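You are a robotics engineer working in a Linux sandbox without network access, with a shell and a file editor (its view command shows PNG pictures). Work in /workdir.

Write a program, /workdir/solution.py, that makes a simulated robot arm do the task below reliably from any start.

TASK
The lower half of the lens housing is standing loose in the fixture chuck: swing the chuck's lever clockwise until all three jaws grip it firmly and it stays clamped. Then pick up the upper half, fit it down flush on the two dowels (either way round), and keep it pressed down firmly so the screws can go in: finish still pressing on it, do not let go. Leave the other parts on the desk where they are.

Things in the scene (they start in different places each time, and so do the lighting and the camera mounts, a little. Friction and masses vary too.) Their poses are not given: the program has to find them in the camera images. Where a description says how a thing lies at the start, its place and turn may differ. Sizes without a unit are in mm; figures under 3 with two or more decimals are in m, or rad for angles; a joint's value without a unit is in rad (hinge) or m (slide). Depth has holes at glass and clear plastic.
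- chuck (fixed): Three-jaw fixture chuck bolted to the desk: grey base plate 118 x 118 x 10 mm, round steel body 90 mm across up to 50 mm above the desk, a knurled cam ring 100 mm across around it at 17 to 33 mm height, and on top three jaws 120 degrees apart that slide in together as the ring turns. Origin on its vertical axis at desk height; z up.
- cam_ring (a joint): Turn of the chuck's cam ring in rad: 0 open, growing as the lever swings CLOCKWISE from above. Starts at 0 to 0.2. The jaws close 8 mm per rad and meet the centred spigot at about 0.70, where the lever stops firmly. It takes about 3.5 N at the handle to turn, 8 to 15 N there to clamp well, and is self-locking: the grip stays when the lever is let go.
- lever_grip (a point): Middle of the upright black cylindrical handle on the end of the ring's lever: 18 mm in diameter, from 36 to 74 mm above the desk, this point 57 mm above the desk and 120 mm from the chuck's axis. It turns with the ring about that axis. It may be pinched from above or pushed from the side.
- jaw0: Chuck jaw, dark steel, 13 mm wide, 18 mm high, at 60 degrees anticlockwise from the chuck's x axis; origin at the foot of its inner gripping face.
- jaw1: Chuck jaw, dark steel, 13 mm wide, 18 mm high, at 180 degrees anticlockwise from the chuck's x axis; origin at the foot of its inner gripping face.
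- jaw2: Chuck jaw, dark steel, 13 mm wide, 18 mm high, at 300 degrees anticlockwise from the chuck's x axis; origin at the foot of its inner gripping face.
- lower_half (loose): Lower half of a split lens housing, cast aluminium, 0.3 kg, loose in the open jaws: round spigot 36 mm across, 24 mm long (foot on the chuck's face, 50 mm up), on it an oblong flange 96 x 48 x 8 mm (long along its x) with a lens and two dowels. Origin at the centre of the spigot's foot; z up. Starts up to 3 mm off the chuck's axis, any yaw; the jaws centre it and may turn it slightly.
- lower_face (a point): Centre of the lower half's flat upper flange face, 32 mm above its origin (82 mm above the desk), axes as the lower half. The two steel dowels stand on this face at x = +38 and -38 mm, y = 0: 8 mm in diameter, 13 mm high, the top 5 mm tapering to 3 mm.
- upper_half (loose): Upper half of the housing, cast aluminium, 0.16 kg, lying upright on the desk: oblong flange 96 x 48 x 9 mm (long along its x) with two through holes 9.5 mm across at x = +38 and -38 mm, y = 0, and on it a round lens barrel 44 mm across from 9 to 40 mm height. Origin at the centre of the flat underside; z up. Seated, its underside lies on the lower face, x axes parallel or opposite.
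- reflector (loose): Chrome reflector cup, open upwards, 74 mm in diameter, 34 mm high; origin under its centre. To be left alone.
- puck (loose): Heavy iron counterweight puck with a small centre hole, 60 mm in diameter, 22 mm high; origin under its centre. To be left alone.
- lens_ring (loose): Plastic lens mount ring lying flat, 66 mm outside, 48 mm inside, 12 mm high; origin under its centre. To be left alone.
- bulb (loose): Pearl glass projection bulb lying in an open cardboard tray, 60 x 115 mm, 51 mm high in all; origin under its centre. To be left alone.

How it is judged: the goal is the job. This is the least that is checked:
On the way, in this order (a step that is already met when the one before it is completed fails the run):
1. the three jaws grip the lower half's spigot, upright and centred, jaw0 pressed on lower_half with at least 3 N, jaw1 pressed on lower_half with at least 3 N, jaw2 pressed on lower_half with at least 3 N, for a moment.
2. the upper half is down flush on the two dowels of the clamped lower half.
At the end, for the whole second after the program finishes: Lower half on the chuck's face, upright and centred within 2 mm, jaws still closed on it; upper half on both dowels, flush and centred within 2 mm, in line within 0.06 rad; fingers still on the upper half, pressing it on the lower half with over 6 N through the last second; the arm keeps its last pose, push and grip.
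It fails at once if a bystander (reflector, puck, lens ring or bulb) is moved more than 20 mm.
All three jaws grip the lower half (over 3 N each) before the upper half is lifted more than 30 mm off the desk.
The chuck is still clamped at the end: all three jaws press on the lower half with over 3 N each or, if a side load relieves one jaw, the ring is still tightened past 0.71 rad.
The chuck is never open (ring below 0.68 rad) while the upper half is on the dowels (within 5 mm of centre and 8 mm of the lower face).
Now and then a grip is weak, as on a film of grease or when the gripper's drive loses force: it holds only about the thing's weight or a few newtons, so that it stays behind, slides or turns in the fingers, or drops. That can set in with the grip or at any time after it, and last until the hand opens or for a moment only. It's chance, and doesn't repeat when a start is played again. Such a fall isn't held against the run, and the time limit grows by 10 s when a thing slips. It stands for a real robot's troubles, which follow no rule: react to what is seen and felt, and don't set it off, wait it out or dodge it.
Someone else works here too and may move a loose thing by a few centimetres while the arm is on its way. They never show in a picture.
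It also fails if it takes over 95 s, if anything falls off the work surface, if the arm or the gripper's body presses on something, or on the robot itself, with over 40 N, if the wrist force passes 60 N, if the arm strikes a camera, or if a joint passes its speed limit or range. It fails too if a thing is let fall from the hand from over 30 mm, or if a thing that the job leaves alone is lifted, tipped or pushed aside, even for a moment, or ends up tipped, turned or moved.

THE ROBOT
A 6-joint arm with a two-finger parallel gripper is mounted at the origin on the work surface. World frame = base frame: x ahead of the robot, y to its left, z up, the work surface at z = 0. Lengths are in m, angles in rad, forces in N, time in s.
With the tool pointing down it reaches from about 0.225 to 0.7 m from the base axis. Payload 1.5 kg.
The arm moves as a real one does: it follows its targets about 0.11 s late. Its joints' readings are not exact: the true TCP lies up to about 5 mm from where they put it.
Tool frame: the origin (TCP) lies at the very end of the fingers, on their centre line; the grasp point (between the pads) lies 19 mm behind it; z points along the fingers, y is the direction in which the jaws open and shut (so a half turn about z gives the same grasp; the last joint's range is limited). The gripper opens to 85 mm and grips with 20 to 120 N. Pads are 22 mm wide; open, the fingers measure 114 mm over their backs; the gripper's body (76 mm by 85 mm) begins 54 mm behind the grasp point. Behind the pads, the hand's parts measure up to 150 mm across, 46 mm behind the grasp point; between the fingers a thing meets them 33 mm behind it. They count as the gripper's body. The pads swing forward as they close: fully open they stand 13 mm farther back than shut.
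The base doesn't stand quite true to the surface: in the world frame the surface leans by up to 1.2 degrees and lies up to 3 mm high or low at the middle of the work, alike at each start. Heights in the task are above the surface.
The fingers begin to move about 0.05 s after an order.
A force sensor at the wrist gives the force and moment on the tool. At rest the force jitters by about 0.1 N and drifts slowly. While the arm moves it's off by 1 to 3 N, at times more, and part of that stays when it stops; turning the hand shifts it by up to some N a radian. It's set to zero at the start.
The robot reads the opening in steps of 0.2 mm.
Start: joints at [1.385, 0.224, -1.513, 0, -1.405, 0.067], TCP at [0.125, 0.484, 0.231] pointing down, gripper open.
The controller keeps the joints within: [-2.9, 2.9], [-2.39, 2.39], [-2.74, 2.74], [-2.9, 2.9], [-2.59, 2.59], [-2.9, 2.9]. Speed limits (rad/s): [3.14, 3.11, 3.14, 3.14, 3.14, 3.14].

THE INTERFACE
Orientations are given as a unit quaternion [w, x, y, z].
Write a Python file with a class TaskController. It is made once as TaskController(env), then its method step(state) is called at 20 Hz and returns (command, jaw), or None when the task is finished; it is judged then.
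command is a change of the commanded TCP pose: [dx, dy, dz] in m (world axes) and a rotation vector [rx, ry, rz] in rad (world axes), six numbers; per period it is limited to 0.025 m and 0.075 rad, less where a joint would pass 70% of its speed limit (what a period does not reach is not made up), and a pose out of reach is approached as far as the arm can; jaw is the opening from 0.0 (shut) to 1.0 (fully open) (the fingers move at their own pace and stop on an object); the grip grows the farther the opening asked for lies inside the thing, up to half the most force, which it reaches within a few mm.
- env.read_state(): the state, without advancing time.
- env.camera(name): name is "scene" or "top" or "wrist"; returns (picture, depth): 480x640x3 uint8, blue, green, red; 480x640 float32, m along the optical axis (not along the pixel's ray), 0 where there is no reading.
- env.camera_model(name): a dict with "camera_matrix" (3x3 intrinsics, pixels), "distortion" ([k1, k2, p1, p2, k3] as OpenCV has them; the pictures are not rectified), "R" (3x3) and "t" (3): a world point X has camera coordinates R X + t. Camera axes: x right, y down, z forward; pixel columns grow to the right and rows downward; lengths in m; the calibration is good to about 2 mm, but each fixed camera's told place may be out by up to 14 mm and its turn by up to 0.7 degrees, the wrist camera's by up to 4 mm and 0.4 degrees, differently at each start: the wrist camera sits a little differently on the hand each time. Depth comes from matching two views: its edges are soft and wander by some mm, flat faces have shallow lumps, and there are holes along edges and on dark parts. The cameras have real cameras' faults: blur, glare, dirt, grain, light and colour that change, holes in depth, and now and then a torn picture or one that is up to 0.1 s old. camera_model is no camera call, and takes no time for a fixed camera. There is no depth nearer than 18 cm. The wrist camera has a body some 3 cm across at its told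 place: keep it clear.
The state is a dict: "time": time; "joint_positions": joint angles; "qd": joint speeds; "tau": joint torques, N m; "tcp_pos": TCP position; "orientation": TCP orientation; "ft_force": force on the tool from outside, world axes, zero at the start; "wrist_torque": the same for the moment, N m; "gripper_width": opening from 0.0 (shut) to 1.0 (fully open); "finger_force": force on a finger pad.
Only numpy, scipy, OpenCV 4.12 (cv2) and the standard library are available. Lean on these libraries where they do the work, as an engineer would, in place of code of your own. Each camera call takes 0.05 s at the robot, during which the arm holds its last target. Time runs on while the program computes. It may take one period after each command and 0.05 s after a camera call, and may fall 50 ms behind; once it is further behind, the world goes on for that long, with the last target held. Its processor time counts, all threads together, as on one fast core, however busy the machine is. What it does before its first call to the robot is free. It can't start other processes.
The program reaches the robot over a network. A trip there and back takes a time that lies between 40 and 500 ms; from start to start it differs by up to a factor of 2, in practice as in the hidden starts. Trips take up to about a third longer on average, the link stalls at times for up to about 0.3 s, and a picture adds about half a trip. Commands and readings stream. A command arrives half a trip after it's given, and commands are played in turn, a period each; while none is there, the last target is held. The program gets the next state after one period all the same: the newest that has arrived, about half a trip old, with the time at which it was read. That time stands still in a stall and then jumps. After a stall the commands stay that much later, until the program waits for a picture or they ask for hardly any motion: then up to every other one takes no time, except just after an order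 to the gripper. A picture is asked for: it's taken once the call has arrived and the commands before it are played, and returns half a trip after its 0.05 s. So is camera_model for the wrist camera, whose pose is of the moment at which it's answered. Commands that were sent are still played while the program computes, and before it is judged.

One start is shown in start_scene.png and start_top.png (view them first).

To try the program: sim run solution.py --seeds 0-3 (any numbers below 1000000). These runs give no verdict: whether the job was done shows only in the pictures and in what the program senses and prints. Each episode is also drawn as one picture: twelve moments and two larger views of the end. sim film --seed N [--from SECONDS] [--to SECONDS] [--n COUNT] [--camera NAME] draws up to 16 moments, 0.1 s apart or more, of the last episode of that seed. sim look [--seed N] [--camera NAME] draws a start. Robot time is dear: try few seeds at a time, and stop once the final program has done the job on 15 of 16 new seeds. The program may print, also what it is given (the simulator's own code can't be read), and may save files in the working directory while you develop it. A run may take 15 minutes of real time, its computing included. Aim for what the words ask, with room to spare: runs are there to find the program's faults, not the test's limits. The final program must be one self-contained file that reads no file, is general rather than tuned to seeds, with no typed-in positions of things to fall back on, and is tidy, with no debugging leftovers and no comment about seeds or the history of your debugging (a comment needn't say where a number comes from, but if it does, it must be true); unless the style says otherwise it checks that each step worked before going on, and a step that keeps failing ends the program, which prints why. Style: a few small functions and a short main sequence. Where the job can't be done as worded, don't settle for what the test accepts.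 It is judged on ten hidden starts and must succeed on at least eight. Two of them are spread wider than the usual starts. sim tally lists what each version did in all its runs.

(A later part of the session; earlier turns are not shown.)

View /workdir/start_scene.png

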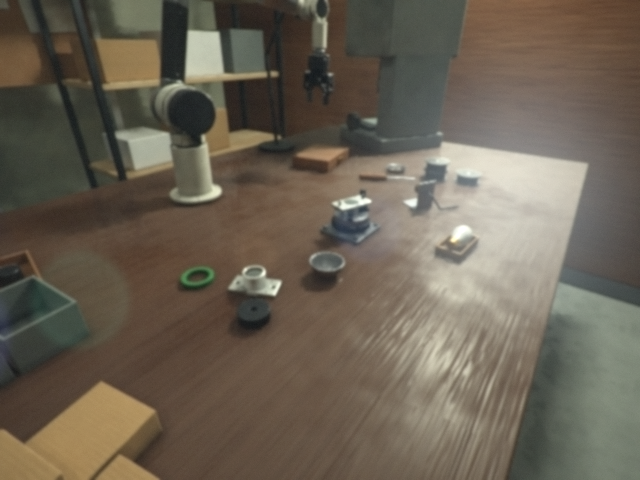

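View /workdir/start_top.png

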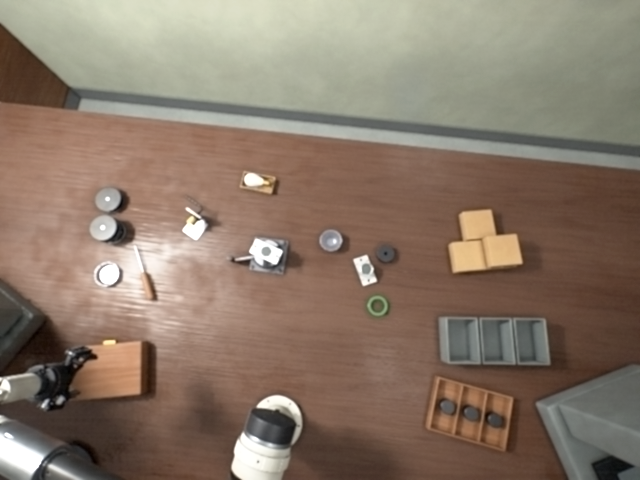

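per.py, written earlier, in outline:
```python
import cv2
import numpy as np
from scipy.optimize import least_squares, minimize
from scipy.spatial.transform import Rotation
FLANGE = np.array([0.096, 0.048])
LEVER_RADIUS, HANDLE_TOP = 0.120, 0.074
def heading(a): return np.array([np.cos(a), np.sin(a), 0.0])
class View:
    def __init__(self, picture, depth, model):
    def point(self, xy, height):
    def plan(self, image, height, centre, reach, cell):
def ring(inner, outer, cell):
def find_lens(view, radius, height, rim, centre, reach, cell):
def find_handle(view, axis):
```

```bash
cd /workdir; cat > a3.py <<'E'
from per import *
import pickle
np.set_printoptions(precision=2,suppress=True,linewidth=200)
for h in ('954c20','560518'):
    o,L=pickle.load(open(f'd/e3_{h}.pk','rb'))
    for tag,k in (('lever',6),('touch',3),('close',2),('ins',5)):
        print(h,tag)
        for t,p,s in [l for l in L if l[0]==tag][::k]: print('  %.2f'%s['time'],p*1000,(s['tcp_pos']-p)*1000,s['ft_force'],s['wrist_torque'],'%.1f %.0f'%(s['gripper_width']*85,s['finger_force']))
E
python3 a3.py
cat > a4.py <<'E'
from per import *
import pickle
np.set_printoptions(precision=2,suppress=True,linewidth=200)
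T=[]
for h in ('954c20','560518','b4d6a0'):
    o,L=pickle.load(open(f'd/e3_{h}.pk','rb'))
    im,d,m,s=o['chuck']; w,x,y,z=s['orientation']; R=Rotation.from_quat([x,y,z,w]).as_matrix()
    print(m['R']@R,(R.T@(-m['R'].T@m['t']-s['tcp_pos']))*1000)
    for n in('chuck','upper1'):
        im,d,m,s=o[n]; a=im[290:440,170:300].copy(); b=a.copy(); b[d[290:440,170:300]==0,2]=255
        T.append(cv2.resize(np.vstack([a,b]),None,fx=2.5,fy=2.5,interpolation=0))
        print([200+int(np.argmax(d[r,200:]>0)) for r in range(315,420,6)])
cv2.imwrite('m0.png',np.hstack(T))
E
python3 a4.py
```

View /workdir/m0.png

```text
954c20 lever
  7.97 [543.24 159.49  50.82] [-0.03  0.26  0.53] [ 1.93 -0.83  0.01] [-0.02 -0.06 -0.01] 39.9 0
  8.28 [549.37 155.29  50.82] [-6.27  4.67  0.49] [ 2.22 -0.6  -0.04] [-0.02 -0.06 -0.01] 39.9 0
  8.59 [555.06 152.93  50.84] [-7.15  5.12 -0.97] [ 2.44 -0.67 -0.4 ] [-0.02 -0.09 -0.01] 39.9 0
  8.88 [563.85 151.03  50.89] [-11.18   2.89   0.07] [-1.09  0.91 -0.64] [0.22 0.47 0.02] 39.9 2
  9.18 [572.48 148.47  50.94] [-10.55   4.17   0.11] [-0.66  3.45 -1.65] [ 0.73  0.4  -0.03] 39.9 2
  9.45 [580.89 145.27  50.99] [-11.06   5.75   0.15] [ 0.19  5.42 -2.26] [ 1.01  0.25 -0.06] 39.9 2
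  9.73 [589.04 141.45  51.04] [-11.2    7.4    0.15] [ 0.73  6.6  -3.14] [ 1.23  0.15 -0.1 ] 39.9 3
  10.07 [596.88 137.03  51.09] [-9.43  7.56  0.46] [ 0.68  6.11 -1.4 ] [ 1.09  0.14 -0.1 ] 39.9 2
  10.39 [599.83 135.16  51.1 ] [-3.88  4.85  0.65] [ 1.06  5.28 -0.88] [ 1.02  0.11 -0.09] 39.9 2
  10.69 [601.83 133.82  51.11] [-1.67  3.46  0.69] [1.38 4.57 0.16] [ 0.94  0.1  -0.08] 39.9 2
  10.99 [603.79 132.45  51.12] [-1.65  3.52  0.7 ] [ 1.01  4.63 -0.36] [ 0.93  0.1  -0.08] 39.9 2
  11.28 [605.73 131.04  51.13] [-1.64  3.64  0.72] [ 0.95  4.76 -0.3 ] [ 0.97  0.09 -0.08] 39.9 2
  11.57 [607.64 129.58  51.15] [-1.61  3.8   0.73] [ 1.31  5.06 -0.31] [ 0.99  0.06 -0.09] 39.9 2
  11.89 [609.53 128.09  51.16] [-1.44  3.73  0.74] [ 1.52  4.14 -0.46] [ 0.94  0.06 -0.08] 39.9 2
  12.15 [611.38 126.57  51.17] [-1.68  3.93  0.75] [ 1.73  4.64 -0.24] [ 0.96  0.06 -0.08] 39.9 2
  12.47 [613.2  125.    51.17] [-1.53  3.85  0.76] [1.07 4.92 0.11] [ 0.91  0.07 -0.08] 39.9 2
  12.78 [614.99 123.4   51.18] [-1.56  4.14  0.75] [0.31 6.33 0.33] [ 1.22  0.21 -0.1 ] 39.9 3
  13.08 [616.74 121.77  51.19] [-1.96  4.76  0.71] [-0.41  7.3   1.14] [ 1.42  0.45 -0.1 ] 39.9 3
  13.39 [617.32 121.21  51.2 ] [-1.16  4.26  0.68] [-1.95  8.51  1.81] [ 1.65  0.72 -0.09] 39.9 4
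  13.68 [617.32 121.21  51.2 ] [-0.48  3.71  0.66] [-2.95  9.19  2.37] [ 1.76  0.86 -0.08] 39.9 5
  13.99 [618.04 120.52  51.2 ] [-1.19  4.41  0.66] [-2.88  9.03  2.44] [ 1.76  0.85 -0.09] 39.9 5
  14.23 [618.04 120.52  51.2 ] [-1.13  4.36  0.67] [-3.39  9.41  1.57] [ 1.79  0.9  -0.1 ] 39.9 5
  14.57 [618.04 120.52  51.2 ] [-0.6   3.93  0.66] [-3.41  9.89  2.71] [ 1.92  0.95 -0.1 ] 39.9 5
  14.85 [618.75 119.81  51.2 ] [-1.31  4.64  0.65] [-3.45  9.78  2.65] [ 1.91  0.94 -0.1 ] 39.9 5
  15.16 [618.75 119.81  51.2 ] [-0.84  4.25  0.63] [-4.15 10.27  2.97] [ 1.97  1.07 -0.1 ] 39.9 6
  15.47 [619.45 119.1   51.21] [-1.54  4.96  0.63] [-4.07 10.17  3.01] [ 1.97  1.06 -0.1 ] 39.9 6
  15.79 [619.45 119.1   51.21] [-1.07  4.57  0.63] [-4.19 11.05  3.07] [ 2.1   1.14 -0.11] 39.9 6
  16.06 [619.45 119.1   51.21] [-0.96  4.48  0.63] [-4.5  11.03  3.14] [ 2.12  1.15 -0.12] 39.9 6
  16.39 [620.15 118.39  51.21] [-1.66  5.19  0.62] [-4.63 11.08  3.26] [ 2.12  1.16 -0.11] 39.9 6
  16.68 [620.15 118.39  51.21] [-1.21  4.81  0.6 ] [-5.3  11.51  3.52] [ 2.18  1.28 -0.11] 39.9 6
954c20 touch
  29.41 [ 495.   -230.     13.64] [0.08 0.37 0.72] [-0.54  0.1   0.24] [ 0.02  0.03 -0.01] 58.0 0
  29.56 [ 495.   -230.     12.89] [0.08 0.38 1.47] [-0.59  0.24  0.01] [ 0.    0.03 -0.  ] 58.0 0
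  29.72 [ 495.   -230.     12.14] [0.08 0.37 2.22] [-0.6   0.13  0.07] [-0.    0.03  0.  ] 58.0 0
  29.87 [ 495.   -230.     11.39] [0.58 0.18 2.89] [-0.52  0.22  0.15] [0.01 0.03 0.01] 58.0 0
  30.02 [ 495.   -230.     10.64] [0.38 0.25 2.49] [-0.52  0.23 -0.11] [0.01 0.03 0.  ] 58.0 0
  30.13 [ 495.   -230.      9.89] [-0.1   0.44  2.27] [-0.89  0.11  0.16] [ 0.01  0.03 -0.  ] 58.0 0
  30.15 [ 495.   -230.      9.14] [-0.1   0.44  2.93] [-0.85  0.04  0.25] [ 0.01  0.03 -0.  ] 58.0 0
  30.46 [ 495.   -230.      8.39] [0.13 0.35 2.56] [-0.53  0.13  0.17] [0.   0.03 0.  ] 58.0 0
  30.60 [ 495.   -230.      7.64] [0.25 0.3  3.11] [-0.46 -0.03  0.2 ] [0.01 0.03 0.01] 58.0 0
  30.75 [ 495.   -230.      6.89] [0.36 0.25 3.18] [-0.65  0.3   0.28] [-0.    0.02 -0.  ] 58.0 0
  30.90 [ 495.   -230.      6.14] [-0.15  0.45  2.82] [-0.6   0.09  0.18] [-0.    0.03 -0.01] 58.0 0
  31.07 [ 495.   -230.      5.39] [0.02 0.39 2.86] [-0.62  0.1   0.31] [-0.    0.03 -0.  ] 58.0 0
  31.22 [ 495.   -230.      4.64] [0.16 0.33 2.96] [-0.4   0.15  0.3 ] [0.01 0.03 0.  ] 58.0 0
  31.33 [ 495.   -230.      3.89] [0.27 0.28 3.19] [-0.54  0.22  0.32] [ 0.01  0.03 -0.  ] 58.0 0
  31.51 [ 495.   -230.      3.14] [0.07 0.36 2.94] [-0.84  0.28  0.49] [0.01 0.03 0.01] 58.0 0
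  31.62 [ 495.   -230.      2.39] [-0.13  0.44  3.01] [-0.7   0.09  0.21] [0.   0.03 0.01] 58.0 0
  31.78 [ 495.   -230.      1.64] [0.03 0.37 3.04] [-0.43  0.32  0.06] [-0.    0.04  0.  ] 58.0 0
  31.82 [ 495.   -230.      0.89] [0.06 0.36 3.64] [-0.3   0.25  0.28] [ 0.    0.03 -0.01] 58.0 0
  32.10 [ 495.   -230.      0.39] [0.21 0.29 3.21] [-1.18  0.73  6.39] [ 0.13  0.34 -0.01] 58.0 3
  32.27 [ 495.   -230.      0.39] [0.22 0.29 3.14] [-2.74  1.66 14.33] [ 0.35  0.78 -0.02] 58.0 7
  32.37 [ 495.   -230.      0.39] [0.23 0.28 3.1 ] [-3.42  2.27 18.54] [ 0.45  0.92 -0.01] 58.0 9
  32.52 [ 495.   -230.      0.39] [0.23 0.28 3.06] [-3.88  2.89 24.05] [ 0.56  1.05 -0.02] 58.0 12
  32.70 [ 495.   -230.      0.39] [0.25 0.28 3.06] [-5.13  3.41 25.18] [ 0.7   1.31 -0.  ] 58.0 13
  32.87 [ 495.03 -229.97    1.41] [0.22 0.24 2.04] [-4.98  3.44 25.27] [ 0.69  1.31 -0.01] 58.0 13
  32.99 [ 495.14 -229.84    5.09] [ 0.1   0.11 -1.64] [-5.11  3.35 25.08] [ 0.69  1.31 -0.01] 58.0 13
  33.16 [ 495.24 -229.73    8.18] [ 0.01  0.01 -4.73] [-5.09  3.5  25.12] [ 0.68  1.31 -0.01] 58.0 13
954c20 close
  33.24 [ 495.25 -229.72    8.45] [-0. -0. -5.] [-5.03  3.46 25.17] [ 0.69  1.31 -0.01] 58.0 13
  33.33 [ 495.25 -229.72    8.45] [-0. -0. -5.] [-5.27  3.43 25.08] [ 0.69  1.32 -0.01] 58.0 13
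  33.46 [ 495.25 -229.72    8.45] [-0.06  0.03 -4.78] [0.07 0.26 1.73] [-0.02 -0.03  0.  ] 58.0 1
  33.52 [ 495.25 -229.72    8.45] [-0.52  0.21 -4.62] [-0.79  0.14  0.24] [0.   0.02 0.01] 57.4 0
  33.66 [ 495.25 -229.72    8.45] [-0.48  0.04 -1.95] [ 0.89 -1.49  5.94] [-0.23  0.09  0.02] 42.5 61
  33.77 [ 495.25 -229.72    8.45] [-0.5   0.1  -1.94] [-0.48 -0.96  4.26] [-0.18  0.26  0.03] 42.5 61
  33.82 [ 495.25 -229.72    8.45] [-0.5   0.1  -1.94] [-0.48 -1.03  4.33] [-0.18  0.25  0.03] 42.5 61
  33.90 [ 495.25 -229.72    8.45] [-0.67  0.2  -1.95] [ 0.88 -0.4   3.11] [-0.08 -0.12  0.  ] 42.5 61
  34.02 [ 495.25 -229.72    8.45] [-1.31  0.47 -1.8 ] [-0.88 -0.12 -1.13] [-0.    0.03 -0.  ] 42.5 61
  34.15 [ 495.25 -229.72    8.45] [-1.24  0.66 -1.19] [-0.3   0.02 -1.33] [-0.01  0.03 -0.  ] 42.5 61
  34.25 [ 495.25 -229.72    8.45] [-1.01  0.84 -0.71] [-0.73 -0.06 -1.39] [0.01 0.03 0.  ] 42.5 61
  34.33 [ 495.25 -229.72    8.45] [-0.93  0.85 -0.47] [-0.52  0.25 -1.65] [-0.    0.03  0.  ] 42.5 61
954c20 ins
  43.86 [524.    43.   115.86] [0.17 0.28 0.82] [  0.53 -12.53  -1.46] [-0.44 -0.01 -0.12] 42.5 61
  44.12 [524.    43.   114.61] [-0.16  0.24  1.8 ] [  0.62 -12.51  -1.32] [-0.44 -0.01 -0.13] 42.5 61
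  44.33 [524.    43.   113.36] [0.04 0.26 2.81] [  0.23 -12.7   -1.71] [-0.43 -0.02 -0.12] 42.5 61
  44.62 [524.    43.   112.11] [0.06 0.27 2.56] [  0.73 -12.87  -1.46] [-0.43 -0.02 -0.12] 42.5 61
  44.87 [524.    43.   110.86] [0.07 0.27 2.51] [  0.45 -12.66  -1.64] [-0.44 -0.01 -0.11] 42.5 61
  45.10 [524.    43.   109.61] [0.07 0.27 2.6 ] [  0.51 -12.74  -1.52] [-0.43 -0.01 -0.12] 42.5 61
  45.35 [524.    43.   108.36] [0.07 0.27 2.6 ] [  0.64 -12.86  -1.47] [-0.44 -0.02 -0.12] 42.5 61
  45.56 [524.    43.   107.11] [0.07 0.27 2.8 ] [  0.4  -13.06  -1.57] [-0.44 -0.01 -0.13] 42.5 61
  45.84 [524.    43.   105.86] [0.06 0.27 2.66] [  0.51 -12.8   -1.38] [-0.44 -0.01 -0.13] 42.5 61
  46.11 [524.    43.   104.61] [0.07 0.27 2.68] [  0.49 -12.82  -1.53] [-0.43 -0.01 -0.13] 42.5 61
  46.34 [524.    43.   103.36] [0.07 0.27 2.76] [  0.32 -12.6   -1.9 ] [-0.43 -0.01 -0.12] 42.5 61
  46.62 [524.    43.   102.11] [0.07 0.27 2.64] [  0.64 -12.87  -1.56] [-0.44 -0.02 -0.13] 42.5 61
  46.87 [524.    43.   100.86] [0.07 0.27 2.64] [  0.62 -12.35  -1.58] [-0.44 -0.02 -0.13] 42.5 61
  47.10 [524.    43.    99.61] [0.07 0.27 2.72] [  0.53 -12.52  -1.21] [-0.44 -0.01 -0.12] 42.5 61
  47.34 [524.    43.    98.36] [0.07 0.27 2.76] [  0.64 -12.56  -1.5 ] [-0.44 -0.01 -0.12] 42.5 61
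  47.62 [524.    43.    97.11] [0.07 0.27 2.63] [  0.48 -12.78  -1.52] [-0.44 -0.   -0.12] 42.5 61
  47.87 [524.    43.    95.86] [0.11 0.27 2.66] [  1.   -12.75  -1.5 ] [-0.46 -0.05 -0.13] 42.5 61
  48.08 [524.    43.    94.61] [0.34 0.13 2.98] [  1.24 -13.17  -1.03] [-0.52 -0.16 -0.15] 42.5 61
  48.36 [524.    43.    93.36] [0.51 0.03 2.87] [  2.71 -14.52  -0.52] [-0.79 -0.45 -0.21] 42.5 61
  48.62 [524.    43.    92.11] [0.54 0.02 2.83] [  3.79 -15.48  -0.18] [-0.91 -0.67 -0.25] 42.5 61
  48.84 [524.    43.    90.86] [ 0.54 -0.    3.  ] [  4.35 -15.44   0.07] [-0.98 -0.83 -0.27] 42.5 61
  49.10 [524.    43.    89.61] [ 0.52 -0.01  2.94] [  5.09 -15.71  -0.04] [-1.02 -0.92 -0.28] 42.5 61
  49.36 [524.    43.    88.36] [ 0.56 -0.01  2.92] [  4.95 -15.56   0.33] [-1.03 -0.95 -0.28] 42.5 61
  49.61 [524.    43.    87.11] [ 0.59 -0.01  2.94] [  5.23 -15.42   0.53] [-1.05 -0.98 -0.3 ] 42.5 61
  49.87 [524.    43.    85.86] [ 0.6  -0.01  3.46] [  3.48 -15.43   6.39] [-1.17 -0.48 -0.27] 42.5 63
  50.08 [524.    43.    85.61] [0.63 0.   3.61] [  0.83 -14.99  14.47] [-1.19  0.11 -0.28] 42.5 65
  50.37 [524.    43.    85.61] [0.66 0.01 3.56] [ -1.84 -14.76  22.24] [-1.19  0.69 -0.28] 42.5 67
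  50.62 [524.    43.    85.61] [0.66 0.01 3.56] [ -1.83 -14.68  22.01] [-1.2   0.7  -0.28] 42.5 67
560518 lever
  8.18 [583.83 209.93  51.04] [-0.13  0.25  0.51] [1.16 0.98 0.07] [ 0.01  0.   -0.01] 39.9 0
  8.48 [590.47 210.19  51.04] [-6.77 -0.01  0.51] [1.04 0.93 0.02] [ 0.   -0.01 -0.  ] 39.9 0
  8.79 [595.93 211.05  51.05] [-7.61  1.09 -0.91] [ 1.3   0.93 -0.19] [ 0.    0.   -0.01] 39.9 0
  9.09 [604.07 214.88  51.06] [-9.72 -2.97  0.12] [ 0.56  0.68 -0.32] [-0.01  0.01 -0.01] 39.9 0
  9.38 [612.48 218.08  51.08] [-12.44  -3.99   0.41] [-8.2   8.33  2.89] [ 1.43  1.6  -0.21] 39.9 4
  9.70 [621.11 220.65  51.1 ] [-11.92  -2.84   0.19] [-5.29  6.23  2.01] [ 0.97  1.18 -0.14] 39.9 3
  9.99 [629.9  222.56  51.13] [-12.45  -1.33   0.22] [-5.04  6.32  0.78] [ 0.95  1.06 -0.13] 39.9 3
  10.30 [638.81 223.81  51.16] [-12.43  -0.12   0.15] [-3.1   3.91  0.82] [ 0.64  0.86 -0.1 ] 39.9 2
  10.53 [643.39 224.19  51.17] [-10.07   0.73   0.12] [-3.62  4.48  0.08] [ 0.69  0.83 -0.11] 39.9 2
  10.90 [645.79 224.32  51.18] [-3.74  1.34  0.05] [-2.99  4.4   0.91] [ 0.59  0.73 -0.09] 39.9 2
  11.18 [648.19 224.4   51.19] [-4.07  1.39  0.04] [-3.16  4.19  0.22] [ 0.6   0.7  -0.09] 39.9 2
  11.48 [650.59 224.43  51.2 ] [-3.98  1.44  0.04] [-2.95  4.17  0.12] [ 0.59  0.68 -0.09] 39.9 2
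  11.80 [652.99 224.41  51.21] [-3.71  1.31  0.07] [-2.85  4.3  -0.25] [ 0.59  0.67 -0.08] 39.9 2
  12.08 [655.39 224.35  51.22] [-3.32  0.5   0.32] [-2.51  3.89 -1.38] [ 0.55  0.64 -0.07] 39.9 2
  12.38 [657.78 224.24  51.23] [-3.13  0.35  0.48] [-2.66  3.74 -1.21] [ 0.54  0.62 -0.07] 39.9 2
  12.68 [660.18 224.08  51.24] [-3.16  0.44  0.55] [-2.7   4.07 -0.43] [ 0.54  0.61 -0.07] 39.9 2
  13.01 [662.57 223.87  51.24] [-2.84  0.51  0.62] [-2.75  3.6  -0.36] [ 0.54  0.61 -0.07] 39.9 2
  13.29 [664.96 223.62  51.25] [-2.95  0.58  0.65] [-2.52  4.21 -0.19] [ 0.53  0.61 -0.06] 39.9 2
  13.57 [667.34 223.31  51.27] [-3.1   0.67  0.65] [-2.69  3.9   0.34] [ 0.55  0.63 -0.07] 39.9 2
  13.84 [669.71 222.96  51.28] [-3.35  0.74  0.63] [-2.42  3.86 -0.07] [ 0.52  0.63 -0.08] 39.9 2
  14.19 [672.08 222.56  51.29] [-2.95  0.72  0.59] [-2.23  3.59  1.1 ] [ 0.5   0.61 -0.07] 39.9 2
  14.51 [674.44 222.12  51.3 ] [-2.85  0.71  0.54] [-2.85  3.98  0.26] [ 0.48  0.64 -0.07] 39.9 2
  14.78 [676.78 221.63  51.31] [-3.42  1.03  0.52] [-4.21  4.17  1.17] [ 0.61  0.94 -0.08] 39.9 3
  15.09 [679.12 221.09  51.32] [-3.9   1.38  0.49] [-6.33  4.92  2.19] [ 0.75  1.3  -0.11] 39.9 3
  15.41 [679.12 221.09  51.32] [-2.02  1.15  0.46] [-8.21  5.85  2.88] [ 0.89  1.69 -0.13] 39.9 4
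  15.69 [679.12 221.09  51.32] [-1.55  1.1   0.45] [-8.6   5.89  3.16] [ 0.9   1.77 -0.14] 39.9 5
  15.98 [680.09 220.85  51.32] [-2.52  1.34  0.44] [-8.74  5.95  3.25] [ 0.9   1.77 -0.13] 39.9 5
  16.30 [680.09 220.85  51.32] [-1.78  1.24  0.43] [-9.68  6.43  3.66] [ 0.96  1.94 -0.14] 39.9 5
  16.58 [681.06 220.6   51.33] [-2.75  1.48  0.43] [-9.6   6.28  3.5 ] [ 0.96  1.93 -0.15] 39.9 5
  16.88 [681.06 220.6   51.33] [-2.71  1.48  0.45] [-9.53  5.63  2.36] [ 0.86  1.89 -0.13] 39.9 5
  17.20 [681.06 220.6   51.33] [-2.08  1.4   0.41] [-10.38   6.07   4.02] [ 0.94  2.08 -0.14] 39.9 6
  17.50 [682.03 220.35  51.33] [-3.04  1.65  0.4 ] [-10.42   6.18   3.99] [ 0.94  2.08 -0.15] 39.9 6
  17.77 [682.03 220.35  51.33] [-2.33  1.55  0.39] [-11.44   6.59   4.53] [ 1.01  2.26 -0.15] 39.9 6
560518 touch
  30.09 [ 691.   -149.     17.36] [0.05 0.2  0.73] [-0.55 -0.21  0.09] [ 0.    0.01 -0.  ] 58.0 0
  30.24 [ 691.   -149.     16.61] [0.05 0.2  1.48] [-0.53 -0.09 -0.05] [-0.01  0.02  0.  ] 58.0 0
  30.36 [ 691.   -149.     15.86] [0.05 0.2  2.23] [-0.54 -0.18  0.01] [-0.  0.  0.] 58.0 0
  30.54 [ 691.   -149.     15.11] [0.45 0.14 2.99] [-0.43 -0.39  0.  ] [-0.    0.01  0.01] 58.0 0
  30.68 [ 691.   -149.     14.36] [0.38 0.15 2.96] [-0.44 -0.05  0.24] [0.01 0.01 0.01] 58.0 0
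  30.82 [ 691.   -149.     13.61] [-0.12  0.23  2.27] [-0.68 -0.55  0.1 ] [0.   0.01 0.  ] 58.0 0
  30.99 [ 691.   -149.     12.86] [0.08 0.2  2.39] [-0.37 -0.65  0.08] [-0.    0.    0.01] 58.0 0
  31.13 [ 691.   -149.     12.11] [0.24 0.17 2.6 ] [-0.45 -0.3  -0.02] [-0.01  0.01  0.01] 58.0 0
  31.27 [ 691.   -149.     11.36] [-0.03  0.22  2.39] [-0.34 -0.46  0.34] [-0.01  0.02 -0.01] 58.0 0
  31.43 [ 691.   -149.     10.61] [-0.04  0.22  2.32] [-0.62 -0.5   0.46] [0.01 0.01 0.  ] 58.0 0
  31.58 [ 691.   -149.      9.86] [0.03 0.21 2.41] [-0.55 -0.43 -0.08] [-0.    0.01  0.  ] 58.0 0
  31.70 [ 691.   -149.      9.11] [0.04 0.21 2.58] [-0.96 -0.59  0.22] [-0.  0. -0.] 58.0 0
  31.87 [ 691.   -149.      8.36] [0.05 0.21 2.51] [-0.62 -0.37  0.31] [-0.  0. -0.] 58.0 0
  32.02 [ 691.   -149.      7.61] [0.07 0.2  2.56] [-0.78 -0.36 -0.11] [-0.    0.01  0.01] 58.0 0
  32.17 [ 691.   -149.      6.86] [0.06 0.2  2.55] [-0.72 -0.43 -0.05] [0.   0.02 0.  ] 58.0 0
  32.33 [ 691.   -149.      6.11] [0.06 0.21 2.55] [-0.88 -0.34  0.19] [0. 0. 0.] 58.0 0
  32.48 [ 691.   -149.      5.36] [0.06 0.21 2.55] [-0.75 -0.3   0.14] [-0.01  0.01 -0.  ] 58.0 0
  32.61 [ 691.   -149.      4.61] [0.06 0.21 2.64] [-0.68 -0.42  0.07] [0.   0.01 0.  ] 58.0 0
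  32.78 [ 691.   -149.      3.86] [0.06 0.2  2.51] [-0.85 -0.26  0.36] [-0.    0.    0.02] 58.0 0
  32.92 [ 691.   -149.      3.11] [0.06 0.21 2.59] [-0.58 -0.4   0.43] [0.   0.01 0.  ] 58.0 0
  33.09 [ 691.   -149.      2.36] [0.09 0.19 2.73] [-1.68 -0.25  3.41] [ 0.01  0.08 -0.  ] 58.0 2
  33.23 [ 691.   -149.      1.61] [0.29 0.16 3.45] [-2.77 -0.    6.68] [0.08 0.4  0.01] 58.0 3
  33.38 [ 691.   -149.      1.61] [0.29 0.16 3.42] [-3.46  0.4  10.74] [ 0.14  0.49 -0.  ] 58.0 5
  33.53 [ 691.   -149.      1.61] [0.4  0.13 3.38] [-5.41  0.97 17.04] [0.26 0.88 0.  ] 58.0 9
  33.68 [ 691.   -149.      1.61] [0.4  0.13 3.38] [-5.23  0.73 17.29] [0.26 0.89 0.  ] 58.0 9
  33.84 [ 691.   -149.      1.61] [0.4  0.13 3.38] [-5.34  0.99 17.22] [ 0.26  0.89 -0.  ] 58.0 9
  33.97 [ 691.01 -149.      1.89] [0.39 0.13 3.09] [-5.26  0.76 17.18] [ 0.26  0.87 -0.  ] 58.0 9
  34.12 [ 691.17 -148.95    5.1 ] [ 0.23  0.08 -0.12] [-5.29  0.81 17.18] [0.27 0.89 0.02] 58.0 9
  34.29 [ 691.35 -148.89    8.92] [ 0.05  0.02 -3.94] [-5.26  0.86 17.31] [ 0.26  0.89 -0.  ] 58.0 9
560518 close
  34.43 [ 691.4  -148.87    9.98] [-0.  0. -5.] [-5.2   0.84 17.24] [0.26 0.89 0.01] 58.0 9
  34.53 [ 691.4  -148.87    9.98] [-0.  0. -5.] [-5.23  0.87 17.19] [0.27 0.89 0.  ] 58.0 9
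  34.62 [ 691.4  -148.87    9.98] [-0.04  0.01 -4.99] [-2.36  0.32 15.79] [0.14 0.29 0.01] 58.0 8
  34.73 [ 691.4  -148.87    9.98] [-0.05  0.01 -4.89] [-0.72  0.09 21.94] [ 0.17 -0.04  0.01] 57.6 12
  34.83 [ 691.4  -148.87    9.98] [ 0.68 -0.22 -2.39] [ 4.85 -6.1  19.79] [-0.71 -0.93  0.  ] 43.9 17
  34.91 [ 691.4  -148.87    9.98] [ 0.71 -0.2  -2.04] [-1.26 -1.94 18.82] [-0.21  0.33  0.03] 42.5 63
  35.02 [ 691.4  -148.87    9.98] [ 0.71 -0.2  -2.04] [-1.09 -1.78 18.79] [-0.16  0.33  0.04] 42.5 63
  35.10 [ 691.4  -148.87    9.98] [ 0.71 -0.2  -2.04] [-1.24 -1.72 18.83] [-0.16  0.33  0.04] 42.5 63
  35.24 [ 691.4  -148.87    9.98] [ 0.71 -0.2  -2.04] [-1.24 -1.71 18.81] [-0.17  0.33  0.04] 42.5 63
  35.34 [ 691.4  -148.87    9.98] [ 0.71 -0.2  -2.04] [-1.18 -1.77 18.76] [-0.17  0.33  0.04] 42.5 63
  35.42 [ 691.4  -148.87    9.98] [ 0.71 -0.2  -2.04] [-1.15 -1.77 18.86] [-0.17  0.33  0.04] 42.5 63
  35.55 [ 691.4  -148.87    9.98] [ 0.71 -0.2  -2.05] [-1.32 -1.79 18.79] [-0.17  0.33  0.03] 42.5 63
560518 ins
  44.31 [643.   103.   117.32] [0.02 0.62 0.84] [-6.85  3.11 -1.87] [ 0.02  0.04 -0.08] 42.5 61
  44.58 [643.   103.   116.07] [0.02 0.62 2.09] [-6.87  2.99 -1.96] [ 0.01  0.03 -0.09] 42.5 61
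  44.83 [643.   103.   114.82] [0.09 0.64 2.28] [-6.72  2.95 -2.2 ] [ 0.01  0.04 -0.08] 42.5 61
  45.06 [643.   103.   113.57] [-0.01  0.61  2.31] [-6.92  2.95 -1.86] [ 0.02  0.03 -0.08] 42.5 61
  45.33 [643.   103.   112.32] [0.02 0.62 2.46] [-6.99  3.06 -1.97] [ 0.01  0.03 -0.08] 42.5 61
  45.56 [643.   103.   111.07] [0.01 0.62 2.54] [-6.74  2.87 -1.69] [ 0.01  0.04 -0.08] 42.5 61
  45.80 [643.   103.   109.82] [0.01 0.62 2.59] [-7.01  2.96 -1.98] [ 0.01  0.04 -0.07] 42.5 61
  46.08 [643.   103.   108.57] [0.01 0.62 2.47] [-6.99  3.16 -1.99] [ 0.01  0.04 -0.08] 42.5 61
  46.32 [643.   103.   107.32] [0.01 0.62 2.51] [-7.15  3.16 -2.05] [ 0.02  0.03 -0.08] 42.5 61
  46.57 [643.   103.   106.07] [0.01 0.63 2.51] [-7.08  3.03 -1.89] [ 0.01  0.04 -0.08] 42.5 61
  46.82 [643.   103.   104.82] [0.01 0.63 2.51] [-6.84  2.97 -1.95] [ 0.01  0.04 -0.08] 42.5 61
  47.06 [643.   103.   103.57] [0.01 0.61 2.55] [-7.09  3.63 -1.75] [ 0.05  0.04 -0.08] 42.5 61
  47.32 [643.   103.   102.32] [0.1  0.05 2.51] [-7.    3.26 -1.59] [ 0.01  0.04 -0.07] 42.5 61
  47.58 [643.   103.   101.07] [0.1  0.05 2.47] [-6.95  2.87 -1.87] [ 0.02  0.04 -0.08] 42.5 61
  47.82 [643.   103.    99.82] [ 0.16 -0.17  2.54] [-6.66  2.85 -1.75] [ 0.    0.04 -0.08] 42.5 61
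  48.07 [643.   103.    98.57] [ 0.16 -0.18  2.55] [-6.66  2.77 -1.67] [ 0.02  0.03 -0.07] 42.5 61
  48.33 [643.   103.    97.32] [ 0.16 -0.18  2.51] [-6.77  2.98 -1.72] [ 0.02  0.03 -0.08] 42.5 61
  48.58 [643.   103.    96.07] [ 0.16 -0.18  2.51] [-6.68  2.88 -1.75] [ 0.01  0.04 -0.08] 42.5 61
  48.83 [643.   103.    94.82] [ 0.07 -0.24  2.5 ] [-7.23  2.1  -1.5 ] [-0.2   0.09 -0.06] 42.5 61
  49.07 [643.   103.    93.57] [ 0.08 -0.26  2.55] [-7.1   0.94 -1.13] [-0.34  0.12 -0.05] 42.5 62
  49.33 [643.   103.    92.32] [ 0.1  -0.27  2.5 ] [-7.45  0.86 -1.21] [-0.45  0.15 -0.04] 42.5 62
  49.58 [643.   103.    91.07] [ 0.11 -0.28  2.5 ] [-7.53  0.69 -1.12] [-0.49  0.18 -0.02] 42.5 62
  49.83 [643.   103.    89.82] [ 0.12 -0.28  2.5 ] [-7.54  0.3  -1.03] [-0.53  0.21 -0.03] 42.5 62
  50.07 [643.   103.    88.57] [ 0.13 -0.28  2.54] [-7.71  0.34 -1.09] [-0.58  0.22 -0.02] 42.5 62
  50.33 [643.   103.    87.32] [ 0.19 -0.27  2.88] [-9.25 -0.03  1.79] [-0.54  0.39 -0.02] 42.5 62
  50.57 [643.   103.    86.57] [ 0.28 -0.27  3.59] [-12.12  -0.61  10.49] [-0.67  0.96 -0.04] 42.5 64
  50.79 [643.   103.    86.57] [ 0.32 -0.28  3.56] [-14.23  -0.89  15.38] [-0.78  1.4  -0.03] 42.5 65
  51.06 [643.   103.    86.57] [ 0.32 -0.28  3.54] [-14.5   -0.83  18.85] [-0.76  1.46 -0.04] 42.5 66
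[[ 0.    1.    0.  ]
 [-0.96  0.   -0.29]
 [-0.29 -0.    0.96]] [  73.57  -21.53 -142.25]
[251, 253, 252, 252, 253, 253, 254, 253, 254, 254, 254, 252, 252, 250, 249, 247, 247, 245]
[251, 252, 252, 252, 254, 253, 254, 254, 253, 253, 253, 252, 251, 251, 249, 247, 247, 246]
[[ 0.    1.    0.  ]
 [-0.96  0.   -0.29]
 [-0.29 -0.    0.96]] [  73.57  -21.53 -142.25]
[238, 238, 240, 239, 240, 240, 240, 240, 240, 240, 239, 238, 236, 235, 234, 232, 230, 229]
[238, 239, 239, 239, 239, 240, 240, 240, 240, 240, 240, 238, 236, 235, 233, 233, 230, 230]
[[ 0.    1.    0.  ]
 [-0.96  0.   -0.29]
 [-0.29 -0.    0.96]] [  73.57  -21.54 -142.24]
[250, 251, 251, 252, 252, 252, 252, 252, 252, 252, 252, 251, 248, 248, 246, 244, 244, 242]
[251, 250, 251, 251, 251, 251, 253, 252, 252, 251, 251, 250, 248, 247, 247, 245, 244, 242]
```

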